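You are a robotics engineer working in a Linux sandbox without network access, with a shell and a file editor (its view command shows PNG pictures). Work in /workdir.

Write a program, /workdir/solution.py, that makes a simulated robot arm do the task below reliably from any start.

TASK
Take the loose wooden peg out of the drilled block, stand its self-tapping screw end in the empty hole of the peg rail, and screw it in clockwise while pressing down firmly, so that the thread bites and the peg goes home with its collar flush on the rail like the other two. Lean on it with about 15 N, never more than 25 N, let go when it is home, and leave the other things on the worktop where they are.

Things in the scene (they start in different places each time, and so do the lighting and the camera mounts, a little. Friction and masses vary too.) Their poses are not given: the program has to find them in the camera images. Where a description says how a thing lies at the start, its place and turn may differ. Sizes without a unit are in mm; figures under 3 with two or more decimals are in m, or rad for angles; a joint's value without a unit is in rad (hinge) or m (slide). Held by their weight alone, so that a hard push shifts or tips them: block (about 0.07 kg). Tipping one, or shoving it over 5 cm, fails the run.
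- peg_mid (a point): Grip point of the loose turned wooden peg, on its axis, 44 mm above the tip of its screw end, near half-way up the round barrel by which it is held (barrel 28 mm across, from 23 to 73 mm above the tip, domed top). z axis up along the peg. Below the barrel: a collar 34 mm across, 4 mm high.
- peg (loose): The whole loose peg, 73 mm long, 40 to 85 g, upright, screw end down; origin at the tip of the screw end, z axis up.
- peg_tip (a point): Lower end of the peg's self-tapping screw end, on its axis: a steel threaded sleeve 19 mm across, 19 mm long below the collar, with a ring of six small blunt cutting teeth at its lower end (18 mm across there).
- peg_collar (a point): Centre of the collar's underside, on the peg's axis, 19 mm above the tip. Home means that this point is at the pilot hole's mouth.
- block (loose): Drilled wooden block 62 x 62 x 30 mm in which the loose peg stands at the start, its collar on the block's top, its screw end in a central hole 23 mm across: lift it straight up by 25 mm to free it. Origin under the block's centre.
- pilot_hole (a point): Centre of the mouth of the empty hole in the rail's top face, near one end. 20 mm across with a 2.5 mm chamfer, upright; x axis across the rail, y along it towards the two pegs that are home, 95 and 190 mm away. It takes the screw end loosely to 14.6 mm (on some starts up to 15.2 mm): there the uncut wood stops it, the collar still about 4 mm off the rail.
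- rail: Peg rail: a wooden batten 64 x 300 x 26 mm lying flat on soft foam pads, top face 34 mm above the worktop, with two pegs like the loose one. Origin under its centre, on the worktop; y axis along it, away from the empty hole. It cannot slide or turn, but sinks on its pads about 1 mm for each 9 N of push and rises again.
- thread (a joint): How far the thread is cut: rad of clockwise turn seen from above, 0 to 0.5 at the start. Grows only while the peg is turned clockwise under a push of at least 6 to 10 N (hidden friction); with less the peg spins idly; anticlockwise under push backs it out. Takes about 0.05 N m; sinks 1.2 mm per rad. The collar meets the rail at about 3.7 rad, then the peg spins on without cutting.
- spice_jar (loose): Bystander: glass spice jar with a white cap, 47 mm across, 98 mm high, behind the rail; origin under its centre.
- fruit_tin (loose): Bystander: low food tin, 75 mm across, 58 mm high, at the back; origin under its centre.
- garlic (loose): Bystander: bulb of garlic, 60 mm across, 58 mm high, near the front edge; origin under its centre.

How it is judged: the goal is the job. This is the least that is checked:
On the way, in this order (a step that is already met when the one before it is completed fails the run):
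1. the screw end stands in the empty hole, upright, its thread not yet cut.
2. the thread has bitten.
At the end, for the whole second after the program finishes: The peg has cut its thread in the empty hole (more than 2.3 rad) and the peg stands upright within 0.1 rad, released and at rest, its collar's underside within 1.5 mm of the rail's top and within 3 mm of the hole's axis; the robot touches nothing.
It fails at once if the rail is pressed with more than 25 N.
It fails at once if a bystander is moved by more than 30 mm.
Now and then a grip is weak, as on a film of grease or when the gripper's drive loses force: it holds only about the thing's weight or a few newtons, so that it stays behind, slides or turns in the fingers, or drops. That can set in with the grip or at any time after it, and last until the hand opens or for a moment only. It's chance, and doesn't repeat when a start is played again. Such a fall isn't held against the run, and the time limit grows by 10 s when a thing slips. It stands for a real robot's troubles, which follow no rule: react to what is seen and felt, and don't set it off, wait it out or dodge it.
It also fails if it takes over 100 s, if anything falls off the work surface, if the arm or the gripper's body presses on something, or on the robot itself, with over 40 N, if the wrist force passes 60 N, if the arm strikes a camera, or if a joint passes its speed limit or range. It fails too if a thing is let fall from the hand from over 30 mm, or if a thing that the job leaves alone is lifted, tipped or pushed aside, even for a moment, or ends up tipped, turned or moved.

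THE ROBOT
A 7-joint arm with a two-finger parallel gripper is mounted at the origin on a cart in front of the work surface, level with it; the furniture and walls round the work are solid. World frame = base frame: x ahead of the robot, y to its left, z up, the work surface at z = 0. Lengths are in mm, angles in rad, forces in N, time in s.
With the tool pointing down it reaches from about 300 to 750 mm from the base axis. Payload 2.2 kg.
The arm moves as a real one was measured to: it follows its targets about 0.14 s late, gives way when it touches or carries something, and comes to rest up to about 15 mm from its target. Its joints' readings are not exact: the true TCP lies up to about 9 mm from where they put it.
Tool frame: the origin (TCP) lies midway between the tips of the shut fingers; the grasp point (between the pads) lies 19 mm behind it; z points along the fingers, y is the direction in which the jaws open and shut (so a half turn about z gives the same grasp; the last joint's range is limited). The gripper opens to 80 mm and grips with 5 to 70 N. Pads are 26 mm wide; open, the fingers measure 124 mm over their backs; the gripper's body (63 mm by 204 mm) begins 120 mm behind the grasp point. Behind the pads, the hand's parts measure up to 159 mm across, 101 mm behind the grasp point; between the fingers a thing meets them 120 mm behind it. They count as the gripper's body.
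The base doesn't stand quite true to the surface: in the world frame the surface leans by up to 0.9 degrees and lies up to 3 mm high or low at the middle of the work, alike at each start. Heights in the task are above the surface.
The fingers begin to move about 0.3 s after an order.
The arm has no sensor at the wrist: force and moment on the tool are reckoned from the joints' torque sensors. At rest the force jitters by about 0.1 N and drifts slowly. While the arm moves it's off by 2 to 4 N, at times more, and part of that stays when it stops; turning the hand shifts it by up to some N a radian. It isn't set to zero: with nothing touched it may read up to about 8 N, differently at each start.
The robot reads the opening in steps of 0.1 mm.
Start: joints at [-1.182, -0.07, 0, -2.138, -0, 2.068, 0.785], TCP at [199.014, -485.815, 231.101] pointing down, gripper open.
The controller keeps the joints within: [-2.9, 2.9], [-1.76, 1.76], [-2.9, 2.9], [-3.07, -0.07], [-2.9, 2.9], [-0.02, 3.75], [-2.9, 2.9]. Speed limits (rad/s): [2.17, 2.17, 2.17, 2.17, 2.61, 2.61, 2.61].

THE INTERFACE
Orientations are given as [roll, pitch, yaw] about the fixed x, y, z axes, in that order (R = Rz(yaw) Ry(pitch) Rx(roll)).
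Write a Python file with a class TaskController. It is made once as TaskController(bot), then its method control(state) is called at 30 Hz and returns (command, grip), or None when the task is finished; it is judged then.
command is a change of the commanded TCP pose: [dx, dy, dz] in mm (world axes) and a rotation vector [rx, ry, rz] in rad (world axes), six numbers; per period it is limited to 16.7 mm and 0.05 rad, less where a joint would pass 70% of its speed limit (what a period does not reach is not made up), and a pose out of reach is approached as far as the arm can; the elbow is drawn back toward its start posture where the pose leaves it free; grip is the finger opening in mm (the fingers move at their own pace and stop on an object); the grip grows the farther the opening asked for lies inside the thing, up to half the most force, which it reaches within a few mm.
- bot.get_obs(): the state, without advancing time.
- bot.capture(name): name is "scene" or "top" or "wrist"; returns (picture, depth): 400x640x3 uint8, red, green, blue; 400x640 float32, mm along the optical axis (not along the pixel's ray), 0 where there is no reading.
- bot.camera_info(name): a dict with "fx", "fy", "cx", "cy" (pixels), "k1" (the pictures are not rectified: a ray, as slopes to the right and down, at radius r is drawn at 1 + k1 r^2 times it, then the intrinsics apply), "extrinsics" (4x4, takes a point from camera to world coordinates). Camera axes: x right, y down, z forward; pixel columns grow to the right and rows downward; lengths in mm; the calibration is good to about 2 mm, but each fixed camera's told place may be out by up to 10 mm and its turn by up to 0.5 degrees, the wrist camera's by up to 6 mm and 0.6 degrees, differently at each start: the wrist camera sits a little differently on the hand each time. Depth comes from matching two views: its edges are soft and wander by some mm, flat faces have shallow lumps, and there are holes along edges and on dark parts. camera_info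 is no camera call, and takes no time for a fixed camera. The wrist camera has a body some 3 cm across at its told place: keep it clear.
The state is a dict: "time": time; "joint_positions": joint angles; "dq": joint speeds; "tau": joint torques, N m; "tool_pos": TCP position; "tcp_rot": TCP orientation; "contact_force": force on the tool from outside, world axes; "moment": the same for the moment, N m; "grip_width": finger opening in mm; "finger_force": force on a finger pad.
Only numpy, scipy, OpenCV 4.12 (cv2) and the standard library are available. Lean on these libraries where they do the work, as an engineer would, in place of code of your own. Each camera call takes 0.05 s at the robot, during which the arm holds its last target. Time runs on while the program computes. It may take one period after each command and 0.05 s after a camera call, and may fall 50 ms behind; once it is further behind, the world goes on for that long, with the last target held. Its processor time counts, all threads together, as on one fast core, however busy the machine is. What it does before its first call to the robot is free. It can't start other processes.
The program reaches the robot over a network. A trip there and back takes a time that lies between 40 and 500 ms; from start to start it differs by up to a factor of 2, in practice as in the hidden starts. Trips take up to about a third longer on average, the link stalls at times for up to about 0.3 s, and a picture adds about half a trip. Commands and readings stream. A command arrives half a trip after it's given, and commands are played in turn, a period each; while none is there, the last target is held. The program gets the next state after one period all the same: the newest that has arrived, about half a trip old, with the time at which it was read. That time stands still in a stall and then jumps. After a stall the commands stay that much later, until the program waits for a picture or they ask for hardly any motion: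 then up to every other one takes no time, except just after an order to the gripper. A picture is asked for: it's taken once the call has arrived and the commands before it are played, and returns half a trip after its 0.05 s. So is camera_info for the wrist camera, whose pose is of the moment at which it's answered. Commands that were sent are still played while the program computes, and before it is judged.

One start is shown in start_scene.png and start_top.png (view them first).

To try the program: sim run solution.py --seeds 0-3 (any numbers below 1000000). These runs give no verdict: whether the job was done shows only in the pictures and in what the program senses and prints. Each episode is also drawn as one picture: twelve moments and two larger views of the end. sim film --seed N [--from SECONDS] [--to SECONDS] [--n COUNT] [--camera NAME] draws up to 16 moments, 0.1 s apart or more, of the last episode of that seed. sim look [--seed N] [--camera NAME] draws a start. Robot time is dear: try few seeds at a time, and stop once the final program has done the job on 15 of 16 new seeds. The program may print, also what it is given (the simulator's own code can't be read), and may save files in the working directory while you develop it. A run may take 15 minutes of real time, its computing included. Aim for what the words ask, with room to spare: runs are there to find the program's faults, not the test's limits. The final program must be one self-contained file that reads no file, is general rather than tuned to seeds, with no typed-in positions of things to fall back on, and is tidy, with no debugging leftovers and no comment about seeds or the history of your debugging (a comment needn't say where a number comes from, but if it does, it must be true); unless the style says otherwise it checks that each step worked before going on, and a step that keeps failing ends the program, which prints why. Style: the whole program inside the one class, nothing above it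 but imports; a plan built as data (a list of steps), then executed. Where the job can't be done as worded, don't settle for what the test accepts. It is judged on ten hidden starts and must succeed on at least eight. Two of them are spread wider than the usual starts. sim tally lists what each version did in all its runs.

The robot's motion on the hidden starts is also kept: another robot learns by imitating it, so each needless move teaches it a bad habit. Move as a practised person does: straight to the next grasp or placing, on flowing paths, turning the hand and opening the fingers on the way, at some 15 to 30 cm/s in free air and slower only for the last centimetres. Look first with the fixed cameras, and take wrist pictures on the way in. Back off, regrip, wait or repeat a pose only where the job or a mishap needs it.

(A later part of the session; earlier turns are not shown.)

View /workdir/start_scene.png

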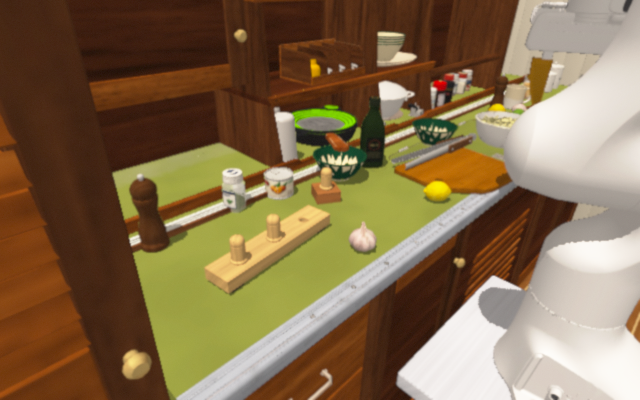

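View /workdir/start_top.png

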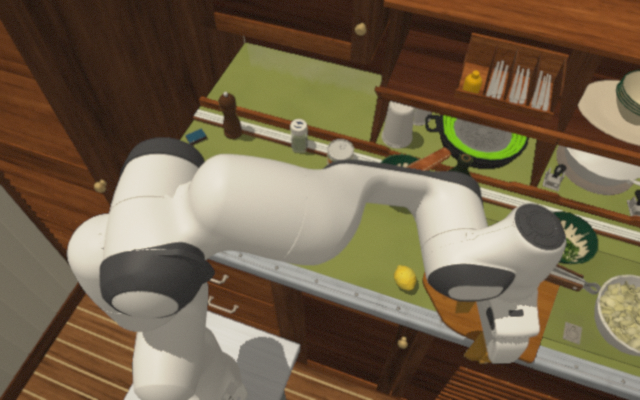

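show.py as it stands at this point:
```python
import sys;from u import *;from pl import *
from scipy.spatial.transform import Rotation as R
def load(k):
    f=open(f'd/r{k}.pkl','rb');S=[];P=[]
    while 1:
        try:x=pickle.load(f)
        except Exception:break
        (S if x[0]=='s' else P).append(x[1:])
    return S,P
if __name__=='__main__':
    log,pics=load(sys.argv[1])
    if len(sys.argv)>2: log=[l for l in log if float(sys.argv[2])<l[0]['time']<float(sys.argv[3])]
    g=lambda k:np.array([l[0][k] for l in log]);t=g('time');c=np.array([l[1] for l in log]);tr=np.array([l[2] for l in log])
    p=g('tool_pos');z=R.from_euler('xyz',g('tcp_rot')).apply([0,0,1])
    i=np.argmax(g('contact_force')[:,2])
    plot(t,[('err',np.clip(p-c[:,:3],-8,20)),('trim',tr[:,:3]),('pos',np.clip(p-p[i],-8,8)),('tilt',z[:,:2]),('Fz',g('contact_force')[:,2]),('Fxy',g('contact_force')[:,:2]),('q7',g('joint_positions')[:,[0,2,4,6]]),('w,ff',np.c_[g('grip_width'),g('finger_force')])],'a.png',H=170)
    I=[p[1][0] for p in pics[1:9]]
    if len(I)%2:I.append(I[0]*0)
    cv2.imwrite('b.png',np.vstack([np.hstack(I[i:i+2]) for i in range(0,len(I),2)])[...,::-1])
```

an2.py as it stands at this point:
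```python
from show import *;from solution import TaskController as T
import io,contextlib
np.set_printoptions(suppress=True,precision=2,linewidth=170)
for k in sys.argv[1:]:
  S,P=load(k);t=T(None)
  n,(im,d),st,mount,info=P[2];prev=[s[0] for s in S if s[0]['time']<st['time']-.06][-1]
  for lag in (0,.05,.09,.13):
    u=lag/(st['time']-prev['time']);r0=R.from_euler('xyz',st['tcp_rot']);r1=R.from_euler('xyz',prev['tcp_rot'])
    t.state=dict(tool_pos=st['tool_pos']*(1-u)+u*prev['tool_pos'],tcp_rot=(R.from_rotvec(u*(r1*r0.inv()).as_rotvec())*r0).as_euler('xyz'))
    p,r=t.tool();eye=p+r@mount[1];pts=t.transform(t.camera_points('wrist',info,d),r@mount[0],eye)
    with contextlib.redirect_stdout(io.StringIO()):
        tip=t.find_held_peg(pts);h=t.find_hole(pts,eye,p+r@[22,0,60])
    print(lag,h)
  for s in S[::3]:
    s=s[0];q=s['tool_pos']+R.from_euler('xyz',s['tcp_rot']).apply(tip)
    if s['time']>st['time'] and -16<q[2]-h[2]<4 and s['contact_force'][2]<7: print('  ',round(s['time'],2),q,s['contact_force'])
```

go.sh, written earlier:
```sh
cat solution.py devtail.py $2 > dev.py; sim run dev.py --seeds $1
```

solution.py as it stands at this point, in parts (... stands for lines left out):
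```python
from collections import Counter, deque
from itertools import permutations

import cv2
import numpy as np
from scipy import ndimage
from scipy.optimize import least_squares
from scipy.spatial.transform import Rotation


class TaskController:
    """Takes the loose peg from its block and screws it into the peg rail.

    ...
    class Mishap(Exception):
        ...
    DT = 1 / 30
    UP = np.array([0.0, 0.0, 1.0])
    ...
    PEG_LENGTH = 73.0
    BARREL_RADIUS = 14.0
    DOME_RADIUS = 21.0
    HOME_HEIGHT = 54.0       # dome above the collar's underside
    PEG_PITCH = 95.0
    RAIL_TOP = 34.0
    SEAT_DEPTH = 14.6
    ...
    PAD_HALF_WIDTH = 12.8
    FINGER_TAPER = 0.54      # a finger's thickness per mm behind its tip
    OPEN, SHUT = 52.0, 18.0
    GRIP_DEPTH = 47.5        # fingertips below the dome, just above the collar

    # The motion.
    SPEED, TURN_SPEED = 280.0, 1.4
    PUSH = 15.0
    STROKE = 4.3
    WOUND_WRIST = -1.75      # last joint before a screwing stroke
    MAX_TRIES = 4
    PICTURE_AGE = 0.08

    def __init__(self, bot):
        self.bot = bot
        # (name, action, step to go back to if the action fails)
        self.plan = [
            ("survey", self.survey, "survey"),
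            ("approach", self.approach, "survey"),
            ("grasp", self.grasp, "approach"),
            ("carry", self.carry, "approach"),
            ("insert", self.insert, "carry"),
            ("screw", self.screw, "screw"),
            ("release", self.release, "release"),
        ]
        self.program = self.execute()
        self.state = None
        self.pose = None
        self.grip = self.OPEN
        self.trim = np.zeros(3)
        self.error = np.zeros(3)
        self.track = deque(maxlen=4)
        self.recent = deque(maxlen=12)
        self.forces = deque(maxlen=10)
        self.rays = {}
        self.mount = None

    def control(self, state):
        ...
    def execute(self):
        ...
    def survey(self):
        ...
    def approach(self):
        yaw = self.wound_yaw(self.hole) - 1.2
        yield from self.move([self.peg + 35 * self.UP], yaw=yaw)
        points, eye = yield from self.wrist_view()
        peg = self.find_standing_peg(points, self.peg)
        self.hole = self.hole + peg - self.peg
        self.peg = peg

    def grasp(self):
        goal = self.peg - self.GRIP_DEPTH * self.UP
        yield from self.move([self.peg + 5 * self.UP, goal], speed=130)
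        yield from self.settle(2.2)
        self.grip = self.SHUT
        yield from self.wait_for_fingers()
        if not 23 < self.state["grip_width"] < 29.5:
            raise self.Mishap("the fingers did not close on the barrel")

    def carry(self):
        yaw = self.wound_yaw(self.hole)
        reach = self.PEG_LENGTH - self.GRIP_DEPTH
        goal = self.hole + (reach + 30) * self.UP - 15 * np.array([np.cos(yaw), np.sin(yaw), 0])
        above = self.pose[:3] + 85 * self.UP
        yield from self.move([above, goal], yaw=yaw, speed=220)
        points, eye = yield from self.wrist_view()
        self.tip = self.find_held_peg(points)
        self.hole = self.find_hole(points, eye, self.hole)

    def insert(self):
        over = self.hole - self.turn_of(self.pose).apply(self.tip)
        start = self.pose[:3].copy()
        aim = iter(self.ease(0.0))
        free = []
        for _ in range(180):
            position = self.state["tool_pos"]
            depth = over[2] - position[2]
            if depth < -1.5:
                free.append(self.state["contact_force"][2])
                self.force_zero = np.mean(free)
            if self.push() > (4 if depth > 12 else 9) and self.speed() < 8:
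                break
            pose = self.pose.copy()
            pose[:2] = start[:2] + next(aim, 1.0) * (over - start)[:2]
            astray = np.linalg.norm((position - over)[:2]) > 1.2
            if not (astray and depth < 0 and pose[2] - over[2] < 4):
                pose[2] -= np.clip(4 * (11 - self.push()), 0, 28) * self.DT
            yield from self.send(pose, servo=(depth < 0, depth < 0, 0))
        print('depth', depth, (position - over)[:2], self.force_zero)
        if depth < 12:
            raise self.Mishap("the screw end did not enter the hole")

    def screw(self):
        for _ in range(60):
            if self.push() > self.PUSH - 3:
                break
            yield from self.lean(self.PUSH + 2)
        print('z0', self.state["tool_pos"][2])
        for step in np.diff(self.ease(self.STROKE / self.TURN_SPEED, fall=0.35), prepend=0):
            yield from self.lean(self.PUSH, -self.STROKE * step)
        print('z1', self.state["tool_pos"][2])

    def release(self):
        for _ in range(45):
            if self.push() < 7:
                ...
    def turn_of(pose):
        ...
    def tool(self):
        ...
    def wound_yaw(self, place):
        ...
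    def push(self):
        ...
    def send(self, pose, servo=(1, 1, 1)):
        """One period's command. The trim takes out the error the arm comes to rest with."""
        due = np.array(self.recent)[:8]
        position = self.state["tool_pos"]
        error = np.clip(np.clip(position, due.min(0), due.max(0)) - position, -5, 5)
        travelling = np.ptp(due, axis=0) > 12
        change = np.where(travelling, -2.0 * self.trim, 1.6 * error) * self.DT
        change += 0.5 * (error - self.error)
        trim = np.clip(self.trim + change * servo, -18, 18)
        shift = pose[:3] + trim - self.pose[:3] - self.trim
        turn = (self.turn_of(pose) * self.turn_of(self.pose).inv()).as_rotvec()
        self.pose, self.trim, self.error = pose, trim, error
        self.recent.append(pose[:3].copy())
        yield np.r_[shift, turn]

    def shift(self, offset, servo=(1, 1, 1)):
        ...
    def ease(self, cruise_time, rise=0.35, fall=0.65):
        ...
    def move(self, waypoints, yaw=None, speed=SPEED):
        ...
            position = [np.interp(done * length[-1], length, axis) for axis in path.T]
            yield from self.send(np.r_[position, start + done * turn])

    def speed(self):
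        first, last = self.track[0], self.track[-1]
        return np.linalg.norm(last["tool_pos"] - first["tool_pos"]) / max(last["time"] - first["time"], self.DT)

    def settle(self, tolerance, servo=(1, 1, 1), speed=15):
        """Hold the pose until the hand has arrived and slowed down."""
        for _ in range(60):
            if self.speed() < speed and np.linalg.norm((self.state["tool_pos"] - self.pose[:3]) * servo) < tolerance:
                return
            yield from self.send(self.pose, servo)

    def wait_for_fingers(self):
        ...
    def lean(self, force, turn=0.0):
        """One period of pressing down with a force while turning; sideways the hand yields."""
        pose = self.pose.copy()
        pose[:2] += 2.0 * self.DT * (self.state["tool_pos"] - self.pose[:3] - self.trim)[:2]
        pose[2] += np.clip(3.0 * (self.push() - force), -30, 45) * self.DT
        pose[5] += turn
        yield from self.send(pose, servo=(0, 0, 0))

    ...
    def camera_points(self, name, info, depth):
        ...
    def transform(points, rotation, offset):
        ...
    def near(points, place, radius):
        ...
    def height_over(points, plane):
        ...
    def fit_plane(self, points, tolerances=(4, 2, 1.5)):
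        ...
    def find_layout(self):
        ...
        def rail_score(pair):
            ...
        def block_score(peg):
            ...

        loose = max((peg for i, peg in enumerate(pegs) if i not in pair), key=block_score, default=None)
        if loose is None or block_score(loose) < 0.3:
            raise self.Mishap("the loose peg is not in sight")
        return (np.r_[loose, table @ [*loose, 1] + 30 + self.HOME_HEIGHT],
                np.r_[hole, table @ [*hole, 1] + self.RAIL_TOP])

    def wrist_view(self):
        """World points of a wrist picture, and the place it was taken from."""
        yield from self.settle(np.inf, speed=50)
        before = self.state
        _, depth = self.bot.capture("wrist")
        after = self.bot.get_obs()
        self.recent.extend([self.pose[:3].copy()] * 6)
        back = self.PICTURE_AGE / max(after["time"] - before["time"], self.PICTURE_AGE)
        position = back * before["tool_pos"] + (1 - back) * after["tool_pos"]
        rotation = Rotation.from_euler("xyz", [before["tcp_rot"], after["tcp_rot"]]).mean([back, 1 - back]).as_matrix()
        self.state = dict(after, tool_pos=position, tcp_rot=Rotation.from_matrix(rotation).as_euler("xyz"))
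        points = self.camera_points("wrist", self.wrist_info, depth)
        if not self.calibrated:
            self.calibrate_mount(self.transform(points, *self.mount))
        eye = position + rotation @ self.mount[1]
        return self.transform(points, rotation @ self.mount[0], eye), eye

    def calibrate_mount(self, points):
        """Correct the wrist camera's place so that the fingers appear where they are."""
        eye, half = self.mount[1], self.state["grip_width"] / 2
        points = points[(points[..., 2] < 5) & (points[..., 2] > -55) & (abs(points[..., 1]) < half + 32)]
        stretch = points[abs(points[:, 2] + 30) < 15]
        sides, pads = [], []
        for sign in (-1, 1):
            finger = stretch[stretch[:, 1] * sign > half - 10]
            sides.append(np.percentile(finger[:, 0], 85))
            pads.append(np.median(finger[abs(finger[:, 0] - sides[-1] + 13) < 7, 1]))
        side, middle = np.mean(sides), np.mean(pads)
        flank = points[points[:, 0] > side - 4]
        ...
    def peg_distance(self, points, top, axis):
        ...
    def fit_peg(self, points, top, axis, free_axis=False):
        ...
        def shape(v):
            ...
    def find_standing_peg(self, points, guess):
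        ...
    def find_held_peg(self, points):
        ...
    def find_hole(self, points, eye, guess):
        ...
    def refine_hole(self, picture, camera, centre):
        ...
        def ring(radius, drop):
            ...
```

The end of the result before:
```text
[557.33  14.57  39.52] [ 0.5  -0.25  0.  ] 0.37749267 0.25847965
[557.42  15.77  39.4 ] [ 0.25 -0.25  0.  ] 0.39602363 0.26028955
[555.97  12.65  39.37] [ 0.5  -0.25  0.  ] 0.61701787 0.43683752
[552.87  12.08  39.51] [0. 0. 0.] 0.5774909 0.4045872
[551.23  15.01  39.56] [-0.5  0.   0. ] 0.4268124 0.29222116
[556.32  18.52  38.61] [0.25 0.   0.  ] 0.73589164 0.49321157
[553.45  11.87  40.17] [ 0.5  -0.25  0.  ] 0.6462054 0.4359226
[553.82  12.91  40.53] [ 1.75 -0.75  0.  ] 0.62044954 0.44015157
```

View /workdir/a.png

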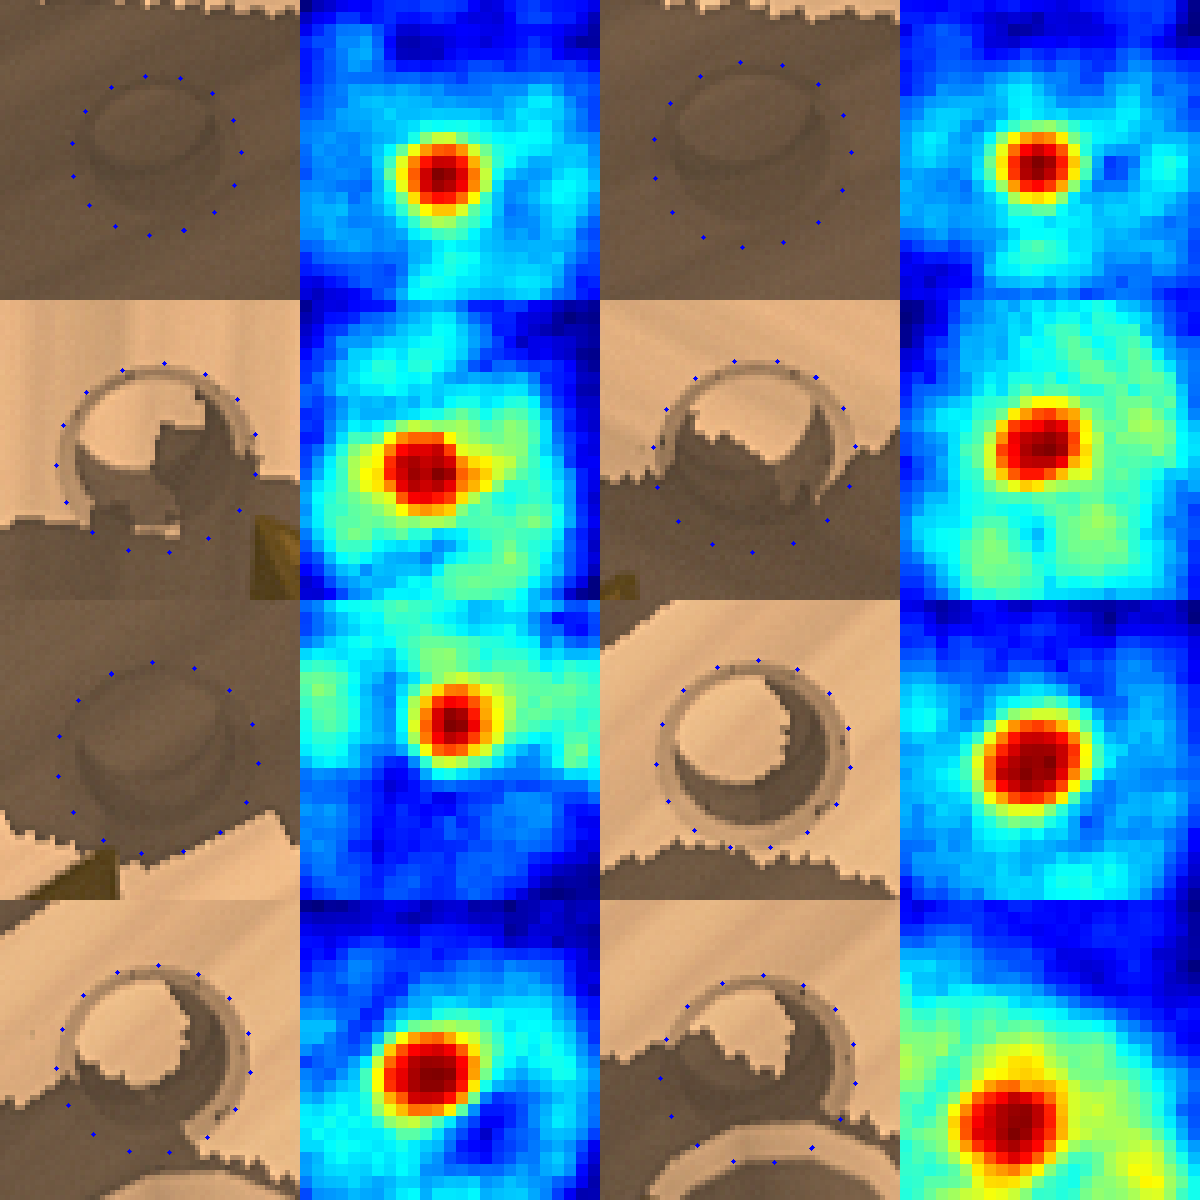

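```bash
cd /workdir; python3 - <<'E'
exec(open('ed.py').read())
rep("self.UP - 15 *","self.UP - 22 *")
rep('_, depth = self.bot.capture("wrist")','self.picture, depth = self.bot.capture("wrist")')
rep("        self.hole = self.find_hole(points, eye, self.hole)\n","        rough = self.find_hole(points, eye, self.hole)\n        self.hole = self.refine_hole(self.picture, (self.tool()[1] @ self.mount[0], eye), rough)\n        print('refine', self.hole - rough)\n")
sub('insert','''
    def insert(self):
        over = self.hole - self.turn_of(self.pose).apply(self.tip)
        start = self.pose[:3].copy()
        aim = iter(self.ease(0.0))
        free = []
        stuck = 0.0
        for _ in range(240):
            position = self.state["tool_pos"]
            depth = over[2] - position[2]
            if depth < -1.5:
                free.append(self.state["contact_force"][2])
                self.force_zero = np.mean(free)
            if depth > 12 and self.push() > 4 or stuck > 3:
                break
            if depth < 7 and self.push() > 4:
                stuck += self.DT
            pose = self.pose.copy()
            wiggle = min(12 * stuck, 5 + stuck) * np.array([np.cos(6 * stuck), np.sin(6 * stuck)])
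            pose[:2] = start[:2] + next(aim, 1.0) * (over - start)[:2] + wiggle
            if depth > 7:
                pose[:2] = self.yielded()
            astray = np.linalg.norm((position - over)[:2]) > 1.2
            if not (astray and depth < -1 and 0 < pose[2] - over[2] < 3):
                pose[2] -= np.clip(7 * (8 - self.push()), -10, 28) * self.DT
            aiming = depth < 0 and not stuck
            yield from self.send(pose, servo=(aiming, aiming, 0))
        print('depth', depth, (position - over)[:2], self.force_zero, stuck)
        if depth < 12:
            raise self.Mishap("the screw end did not enter the hole")
''')
rep('''        pose[:2] += 2.0 * self.DT * (self.state["tool_pos"] - self.pose[:3] - self.trim)[:2]
''','''        pose[:2] = self.yielded()
''')
rep('''    def lean(''','''    def yielded(self):
        """The sideways target, eased towards where the hole holds the hand."""
        return self.pose[:2] + 2.0 * self.DT * (self.state["tool_pos"] - self.pose[:3] - self.trim)[:2]

    def lean(''')
save()
E
sh go.sh 0-0 x1.py; python3 show.py 13; python3 an.py 13
```

View /workdir/a.png

```text
seed 0: ran (32.74 s)
  peaks (forces smoothed over 0.04 s; joint_speed as a share of its limit): {'wrist_N': 18.43, 'joint_speed': 0.53}
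  printed:
    log 13
    cal -3.1501684 2.418641 0.6165630903589004
    fit 0.9084507042253521 710
    fit 0.9527272727272728 825
    held [  2.4   -0.18 -47.42] [-0.01 -0.01 -1.  ]
    dip (14.825366973876953, 64.91486358642578) [ 0.96  0.71 37.74] [-36.24  -4.06  -2.59]
    dip (21.670028686523438, 21.760072708129883) [-0.2  -0.29 37.8 ] [ 0.61  1.12 -2.53]
    refine [0.75 0.   0.  ]
    depth 16.63087068129608 [0.25 3.76] -2.8264928806202576 1.3333333333333341
    z0 47.97823641856365
    z1 44.668293704149306
    fit 0.8768115942028986 690
    height 54.73749975176683 [ 1.4   1.64 54.24]
    fit 0.9153846153846154 650
    z0 34.413970177177305
    z1 34.18970822801072
    fit 0.9263622974963182 679
    height 54.930282165090446 [ 1.1   1.48 54.48]
    survey@0.0 approach@0.0 grasp@2.9 carry@5.0 insert@7.2 screw@12.0 release@16.0
seed 0 drawn, picture: /workdir/pics/film_14_0.png
1 run
[ -0.   -0.  312.3   1. ]
t 2.9 2.7 p [ 455.34 -186.44  118.23] [ 452.9  -185.53  117.97] v [ 10.11 -16.57   6.13] -0.04412307874497239 table 3.5812204256081293
    [ 470.58 -194.61   87.15] 49.76611399435694 83.70609086363874
t 7.1667 6.9667 p [568.29   1.59  94.02] [565.57   3.31  93.22] v [ 11.69 -23.88   9.69] -0.046467052921354675 table 6.822891478001897
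t 19.0 18.7667 p [556.59  21.33 121.47] [556.85  24.16 120.95] v [-0.57 -8.87 -0.9 ] -0.001134982360397799 table 6.187900084271865
    [555.23  13.6   94.66] 54.688760877595996 88.56539591615756
    [542.53 107.74  94.45] 53.74953676094468 87.71380202115506
t 21.5 21.3 p [555.44  15.26 129.18] [555.47  15.1  128.95] v [-1.6   0.43 -1.28] -0.0819547077052674 table 6.301637889715041
    [526.15 203.15  96.58] 53.704505718073534 87.59532031230275
    [539.61 108.47  95.43] 53.95874858479341 87.7915628791803
    [554.1   14.23  95.07] 55.00968952284947 88.7848468515195
t 31.4 31.0083 p [557.86  14.92 121.47] [558.89  14.88 121.37] v [-1.62  3.09 -0.96] 0.006732277632279506 table 6.114738527880608
    [554.74  14.39  94.78] 54.91870681437224 88.7207212065202
    [542.49 108.49  94.38] 53.745837350731506 87.67768763175701
```

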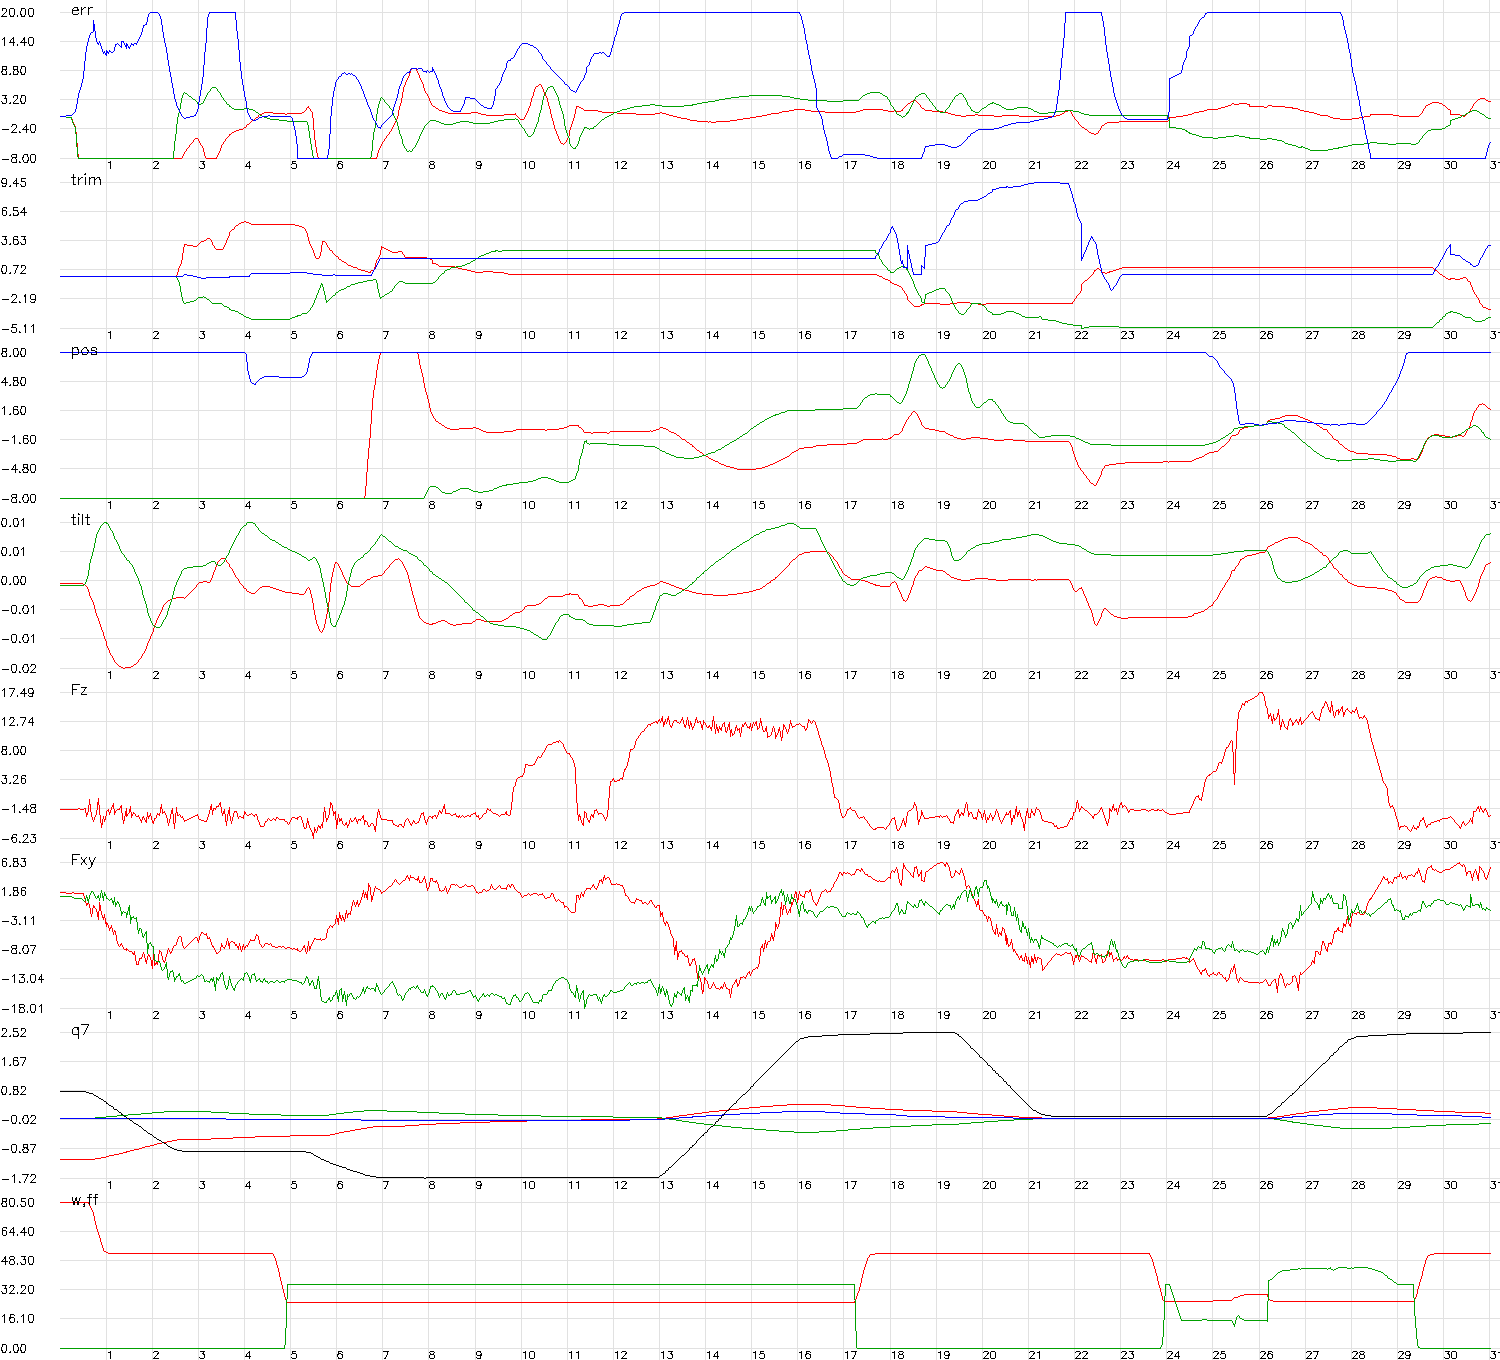

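```bash
cd /workdir; cat > an2.py <<'E'
from show import *;from solution import TaskController as T
import io,contextlib
from scipy.interpolate import CubicSpline
np.set_printoptions(suppress=True,precision=2,linewidth=170)
for k in sys.argv[1:]:
  S,P=load(k);t=T(None)
  for j in range(1,min(len(P),4)):
    n,(im,d),st,mount,info=P[j];t.wrist_info=info
    D={s[0]['time']:s[0] for s in S};D[st['time']]=st;ts=sorted(D);i=ts.index(st['time']);ts=ts[max(i-3,0):i+3]
    r0=R.from_euler('xyz',st['tcp_rot'])
    sp=CubicSpline(ts,[np.r_[D[x]['tool_pos'],(R.from_euler('xyz',D[x]['tcp_rot'])*r0.inv()).as_rotvec()] for x in ts]);o=[]
    for lag in (0.03,.06,.09,.12):
        v=sp(st['time']-lag);t.state=dict(tool_pos=v[:3],tcp_rot=(R.from_rotvec(v[3:])*r0).as_euler('xyz'))
        p,r=t.tool();eye=p+r@mount[1];pts=t.transform(t.camera_points('wrist',info,d),r@mount[0],eye)
        with contextlib.redirect_stdout(io.StringIO()):
            if j==2: h=t.refine_hole(im,(r@mount[0],eye),t.find_hole(pts,eye,p+r@[22,0,60]))
            else: h=t.find_standing_peg(pts,[470,-193,86] if j==1 else [554,14,94])
        o.append(h)
    print(k,j,np.array(ts)-st['time'],*o)
E
python3 an2.py 9 10 11 12 13 | sort -k2,2 -s
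```

```text
9 1 [-0.3  -0.26 -0.22  0.    0.02  0.07] [ 472.56 -189.84   85.34] [ 471.41 -191.22   85.87] [ 469.88 -193.19   86.67] [ 468.04 -195.72   87.56]
10 1 [-0.3  -0.26 -0.22  0.    0.02  0.07] [ 472.49 -189.91   85.18] [ 471.38 -191.27   85.74] [ 469.84 -193.2    86.42] [ 467.97 -195.7    87.32]
11 1 [-0.29 -0.24 -0.22  0.    0.02  0.06] [ 469.64 -194.38   87.03] [ 469.72 -193.89   86.97] [ 469.71 -193.38   86.83] [ 469.52 -192.99   86.6 ]
12 1 [-0.27 -0.24 -0.2   0.    0.03  0.08] [ 470.22 -194.16   86.95] [ 469.92 -193.78   86.81] [ 469.61 -193.5    86.7 ] [ 469.24 -193.36   86.63]
13 1 [-0.27 -0.24 -0.2   0.    0.03  0.08] [ 470.22 -194.16   86.95] [ 469.92 -193.78   86.81] [ 469.61 -193.5    86.7 ] [ 469.24 -193.36   86.63]
10 2 [-0.27 -0.23 -0.2   0.    0.08  0.11] [556.11  17.02  38.96] [555.18  15.47  39.37] [553.77  13.63  39.79] [552.38  11.01  40.22]
11 2 [-0.28 -0.23 -0.2   0.    0.03  0.07] [553.92  12.26  40.13] [553.9   12.96  40.05] [553.84  13.67  40.01] [553.74  14.29  40.  ]
12 2 [-0.26 -0.22 -0.2   0.    0.03  0.07] [555.11  12.78  40.3 ] [554.61  13.35  40.12] [554.1   13.76  39.97] [553.56  14.07  39.87]
13 2 [-0.26 -0.22 -0.2   0.    0.03  0.07] [554.82  12.81  40.36] [554.45  13.41  40.12] [554.06  13.92  39.92] [553.64  14.27  39.78]
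10 3 [-0.32 -0.27 -0.25  0.  ] [554.94  14.71  99.08] [555.17  14.61  96.94] [555.42  14.4   93.86] [555.49  14.1   90.  ]
13 3 [-0.32 -0.26 -0.23  0.    0.02  0.07] [555.31  13.91  94.8 ] [555.34  14.32  94.95] [555.43  14.72  95.11] [555.5   15.22  95.15]
```

```bash
cd /workdir; python3 - <<'E'
exec(open('ed.py').read())
rep("PICTURE_AGE = 0.08","PICTURE_AGE = 0.09")
rep("from scipy.optimize","from scipy.interpolate import CubicSpline\nfrom scipy.optimize")
rep("        change += 0.5 * (error - self.error)\n","")
rep("1.6 * error","1.8 * error")
rep("self.pose, self.trim, self.error = pose, trim, error","self.pose, self.trim = pose, trim")
rep("        self.error = np.zeros(3)\n        self.track = deque(maxlen=4)\n","        self.track = deque(maxlen=6)\n")
rep("first, last = self.track[0], self.track[-1]","first, last = list(self.track)[-4:][0], self.track[-1]")
rep("fall=0.65","fall=0.75")
sub('wrist_view','''
    def wrist_view(self):
        """World points of a wrist picture, and the place it was taken from."""
        yield from self.settle(np.inf, speed=50)
        self.picture, depth = self.bot.capture("wrist")
        after = self.bot.get_obs()
        if after["time"] > self.track[-1]["time"]:
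            self.track.append(after)
        self.recent.extend([self.pose[:3].copy()] * 6)
        for _ in range(2):
            yield from self.send(self.pose)
        turn = Rotation.from_euler("xyz", after["tcp_rot"])
        turns = Rotation.from_euler("xyz", [state["tcp_rot"] for state in self.track]) * turn.inv()
        course = CubicSpline([state["time"] for state in self.track],
                             np.c_[[state["tool_pos"] for state in self.track], turns.as_rotvec()])
        pose = course(after["time"] - self.PICTURE_AGE)
        position, rotation = pose[:3], (Rotation.from_rotvec(pose[3:]) * turn).as_matrix()
        self.state = dict(after, tool_pos=position, tcp_rot=Rotation.from_matrix(rotation).as_euler("xyz"))
        points = self.camera_points("wrist", self.wrist_info, depth)
        if not self.calibrated:
            self.calibrate_mount(self.transform(points, *self.mount))
        eye = position + rotation @ self.mount[1]
        return self.transform(points, rotation @ self.mount[0], eye), eye
''')
save()
E
cat > x2.py <<'E'
_B2=TaskController
class TaskController(_B2):
    def __init__(s,bot):
        super().__init__(bot)
        def rew(a):
            yield from s.move([s.peg+35*s.UP],yaw=s.pose[5]+a)
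            p,e=yield from s.wrist_view(); s.peg=s.find_standing_peg(p,s.peg)
            yield from s.grasp()
        def z(st,f):
            s.STROKE=st;s.PUSH=f
            yield from s.screw()
            yield from s.release()
        def exp():
            yield from s.release()
            for a,st,f in ((0,2.,15),(0,2.2,15),(3,1.5,15),(0,1.5,18.5)):
                yield from rew(a)
                yield from z(st,f)
        s.plan=s.plan[:5]+[('e',exp,0)]
E
sh go.sh 1-1 x2.py | grep -v fit; python3 show.py 14; python3 an.py 14
```

View /workdir/a.png

```text
seed 1: ran (16.57 s)
  peaks (forces smoothed over 0.04 s; joint_speed as a share of its limit): {'wrist_N': 12.82, 'joint_speed': 0.35}
  printed:
    log 14
    cal -2.304803 -3.5111942 2.2333954555178805
    held [  0.69  -4.12 -71.6 ] [ 0.   -0.01 -1.  ]
    dip (16.257081985473633, 67.67598724365234) [ 0.88  1.15 38.13] [-34.1  -10.36  -3.96]
    dip (21.62264060974121, 21.487844467163086) [-0.08 -0.13 38.46] [ 1.96  0.41 -3.63]
    refine [ 0.75 -0.5   0.  ]
    depth 6.474016181388208 [ 0.4  -0.51] -0.11489006869565989 3.0333333333333323
    insert: the screw end did not enter the hole
    survey@0.0 approach@0.0 grasp@3.2 carry@7.2 insert@9.4
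seed 1 drawn, picture: /workdir/pics/film_15_1.png
1 run
[ -0.   -0.  312.3   1. ]
t 3.1667 2.8917 p [ 503.98 -162.11  111.04] [ 501.92 -160.43  110.73] v [ 3.38 -9.75  4.22] -0.019967919614238227 table 2.621215712142452
    [ 502.63 -175.81   86.34] 49.833229663811686 83.76338676603388
    [ 666.85 -287.91   91.1 ] 55.32598303865152 88.69756330067057
t 9.4417 9.1417 p [544.93  30.42  97.19] [540.31  29.63  97.82] v [ 9.74 -7.13  0.87] -0.018083179637999464 table 7.041762896434633
    [ 509.86 -174.77   89.73] 50.17707236675315 83.85719604164188
    [690.53 100.87 108.48] 66.07808865542954 100.02419825720968
```

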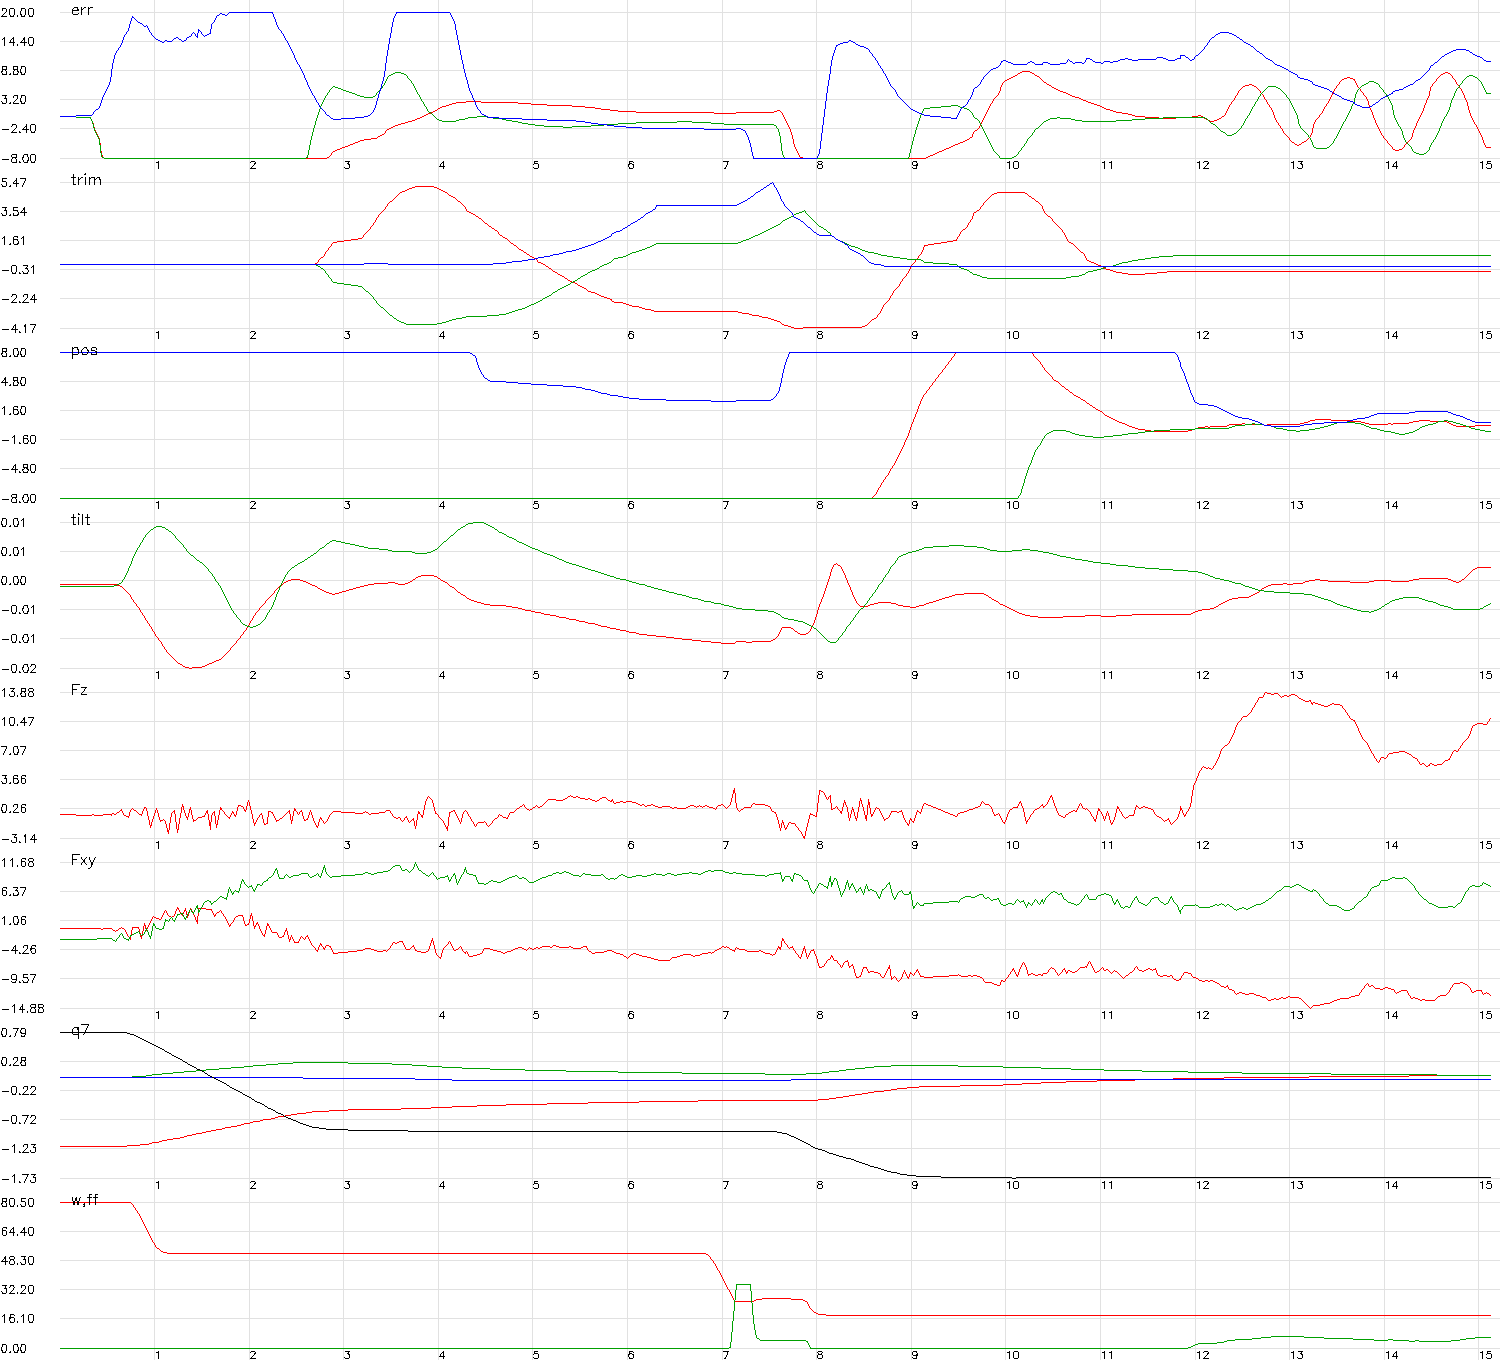

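```bash
cd /workdir; python3 - <<'E'
exec(open('ed.py').read())
rep("self.settle(2.2)","self.settle(3.0, patience=15)")
rep("speed=15):","speed=15, patience=45):")
rep('''        for _ in range(60):
            if self.speed() < speed''','''        for _ in range(patience):
            if self.speed() < speed''')
rep("- position, -5, 5)","- position, -2, 2)")
save()
E
sh go.sh 1-1 x2.py | grep -v fit; python3 show.py 15; python3 an.py 15
```

View /workdir/a.png

```text
seed 1: ran (28.41 s)
  peaks (forces smoothed over 0.04 s; joint_speed as a share of its limit): {'wrist_N': 15.94, 'joint_speed': 0.51}
  printed:
    log 15
    cal -2.304803 -3.5112972 2.2333970723543835
    held [  2.09   0.3  -47.96] [-0.02  0.01 -1.  ]
    dip (15.973045349121094, 67.51238250732422) [ 0.83  1.18 38.16] [-34.31 -10.4   -3.89]
    dip (20.818443298339844, 19.751949310302734) [ 0.06 -0.06 38.46] [ 1.99  0.81 -3.59]
    refine [ 0.25 -0.75  0.  ]
    depth 17.107775350927824 [-0.63  0.63] -0.0713101697593235 0.0
    height 57.426297038055814 [ 0.16 -0.15 57.88]
    z0 49.45501646844744
    z1 47.025460691860474
    height 55.38005522341872 [ 0.41  0.05 55.89]
    e: the fingers did not close on the barrel
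    survey@0.0 approach@0.0 grasp@3.2 carry@5.4 insert@7.7
seed 1 drawn, picture: /workdir/pics/film_16_1.png
1 run
[ -0.   -0.  312.3   1. ]
t 3.1667 2.8917 p [ 503.65 -161.95  110.86] [ 501.92 -160.43  110.73] v [ 1.21 -8.07  2.31] -0.018322345268053496 table 2.4759263703460537
    [ 502.36 -175.65   86.21] 49.79598751159741 83.78204708370856
    [ 666.52 -287.74   90.87] 55.161267983764795 88.70035737605457
t 7.65 7.4 p [544.59  30.16  96.52] [542.27  30.27  96.94] v [ 4.4  -9.36 -0.99] -0.025323969506812195 table 7.081215650836619
    [541.98  31.76 115.41] 74.41934409952076 108.34339849720774
t 13.575 13.2833 p [538.04  36.08 112.52] [538.74  36.45 111.39] v [ 1.67 -1.6   1.88] 0.0004870209842555457 table 7.2100216712221386
    [504.54 129.96  95.23] 53.82760511641211 87.70037978172888
    [533.77  39.25  98.49] 57.45761309357038 91.29053491375797
t 14.8167 14.525 p [533.69  39.18 129.21] [534.27  38.86 125.56] v [ 0.34  0.6  -0.58] -6.566720110674403e-05 table 7.589441778893894
    [504.67 129.86  95.58] 53.79613017967024 87.71226713506617
    [533.88  39.13  98.89] 57.450315186760406 91.30343018434803
t 23.2333 22.9167 p [536.26  47.11 123.58] [536.95  48.24 122.42] v [ 0.58 -0.6   0.71] -0.00015136311874463132 table 7.351752951581686
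    [474.54 220.3   96.73] 53.770859055208 87.64702862504711
    [503.61 129.66  95.7 ] 53.67792189510913 87.52855716973946
    [534.04  39.22  96.46] 55.371944278297555 89.19334989831908
t 24.4667 24.1917 p [535.17  40.09 127.56] [535.44  40.59 125.81] v [0.17 0.44 3.96] 0.00010249636308139992 table 7.797986466822174
    [474.33 220.49  97.28] 53.83440983815952 87.64139939053052
    [503.7  130.33  96.14] 53.626071194600335 87.42294327101874
    [533.85  39.31  97.09] 55.5175119184646 89.30322365344611
```

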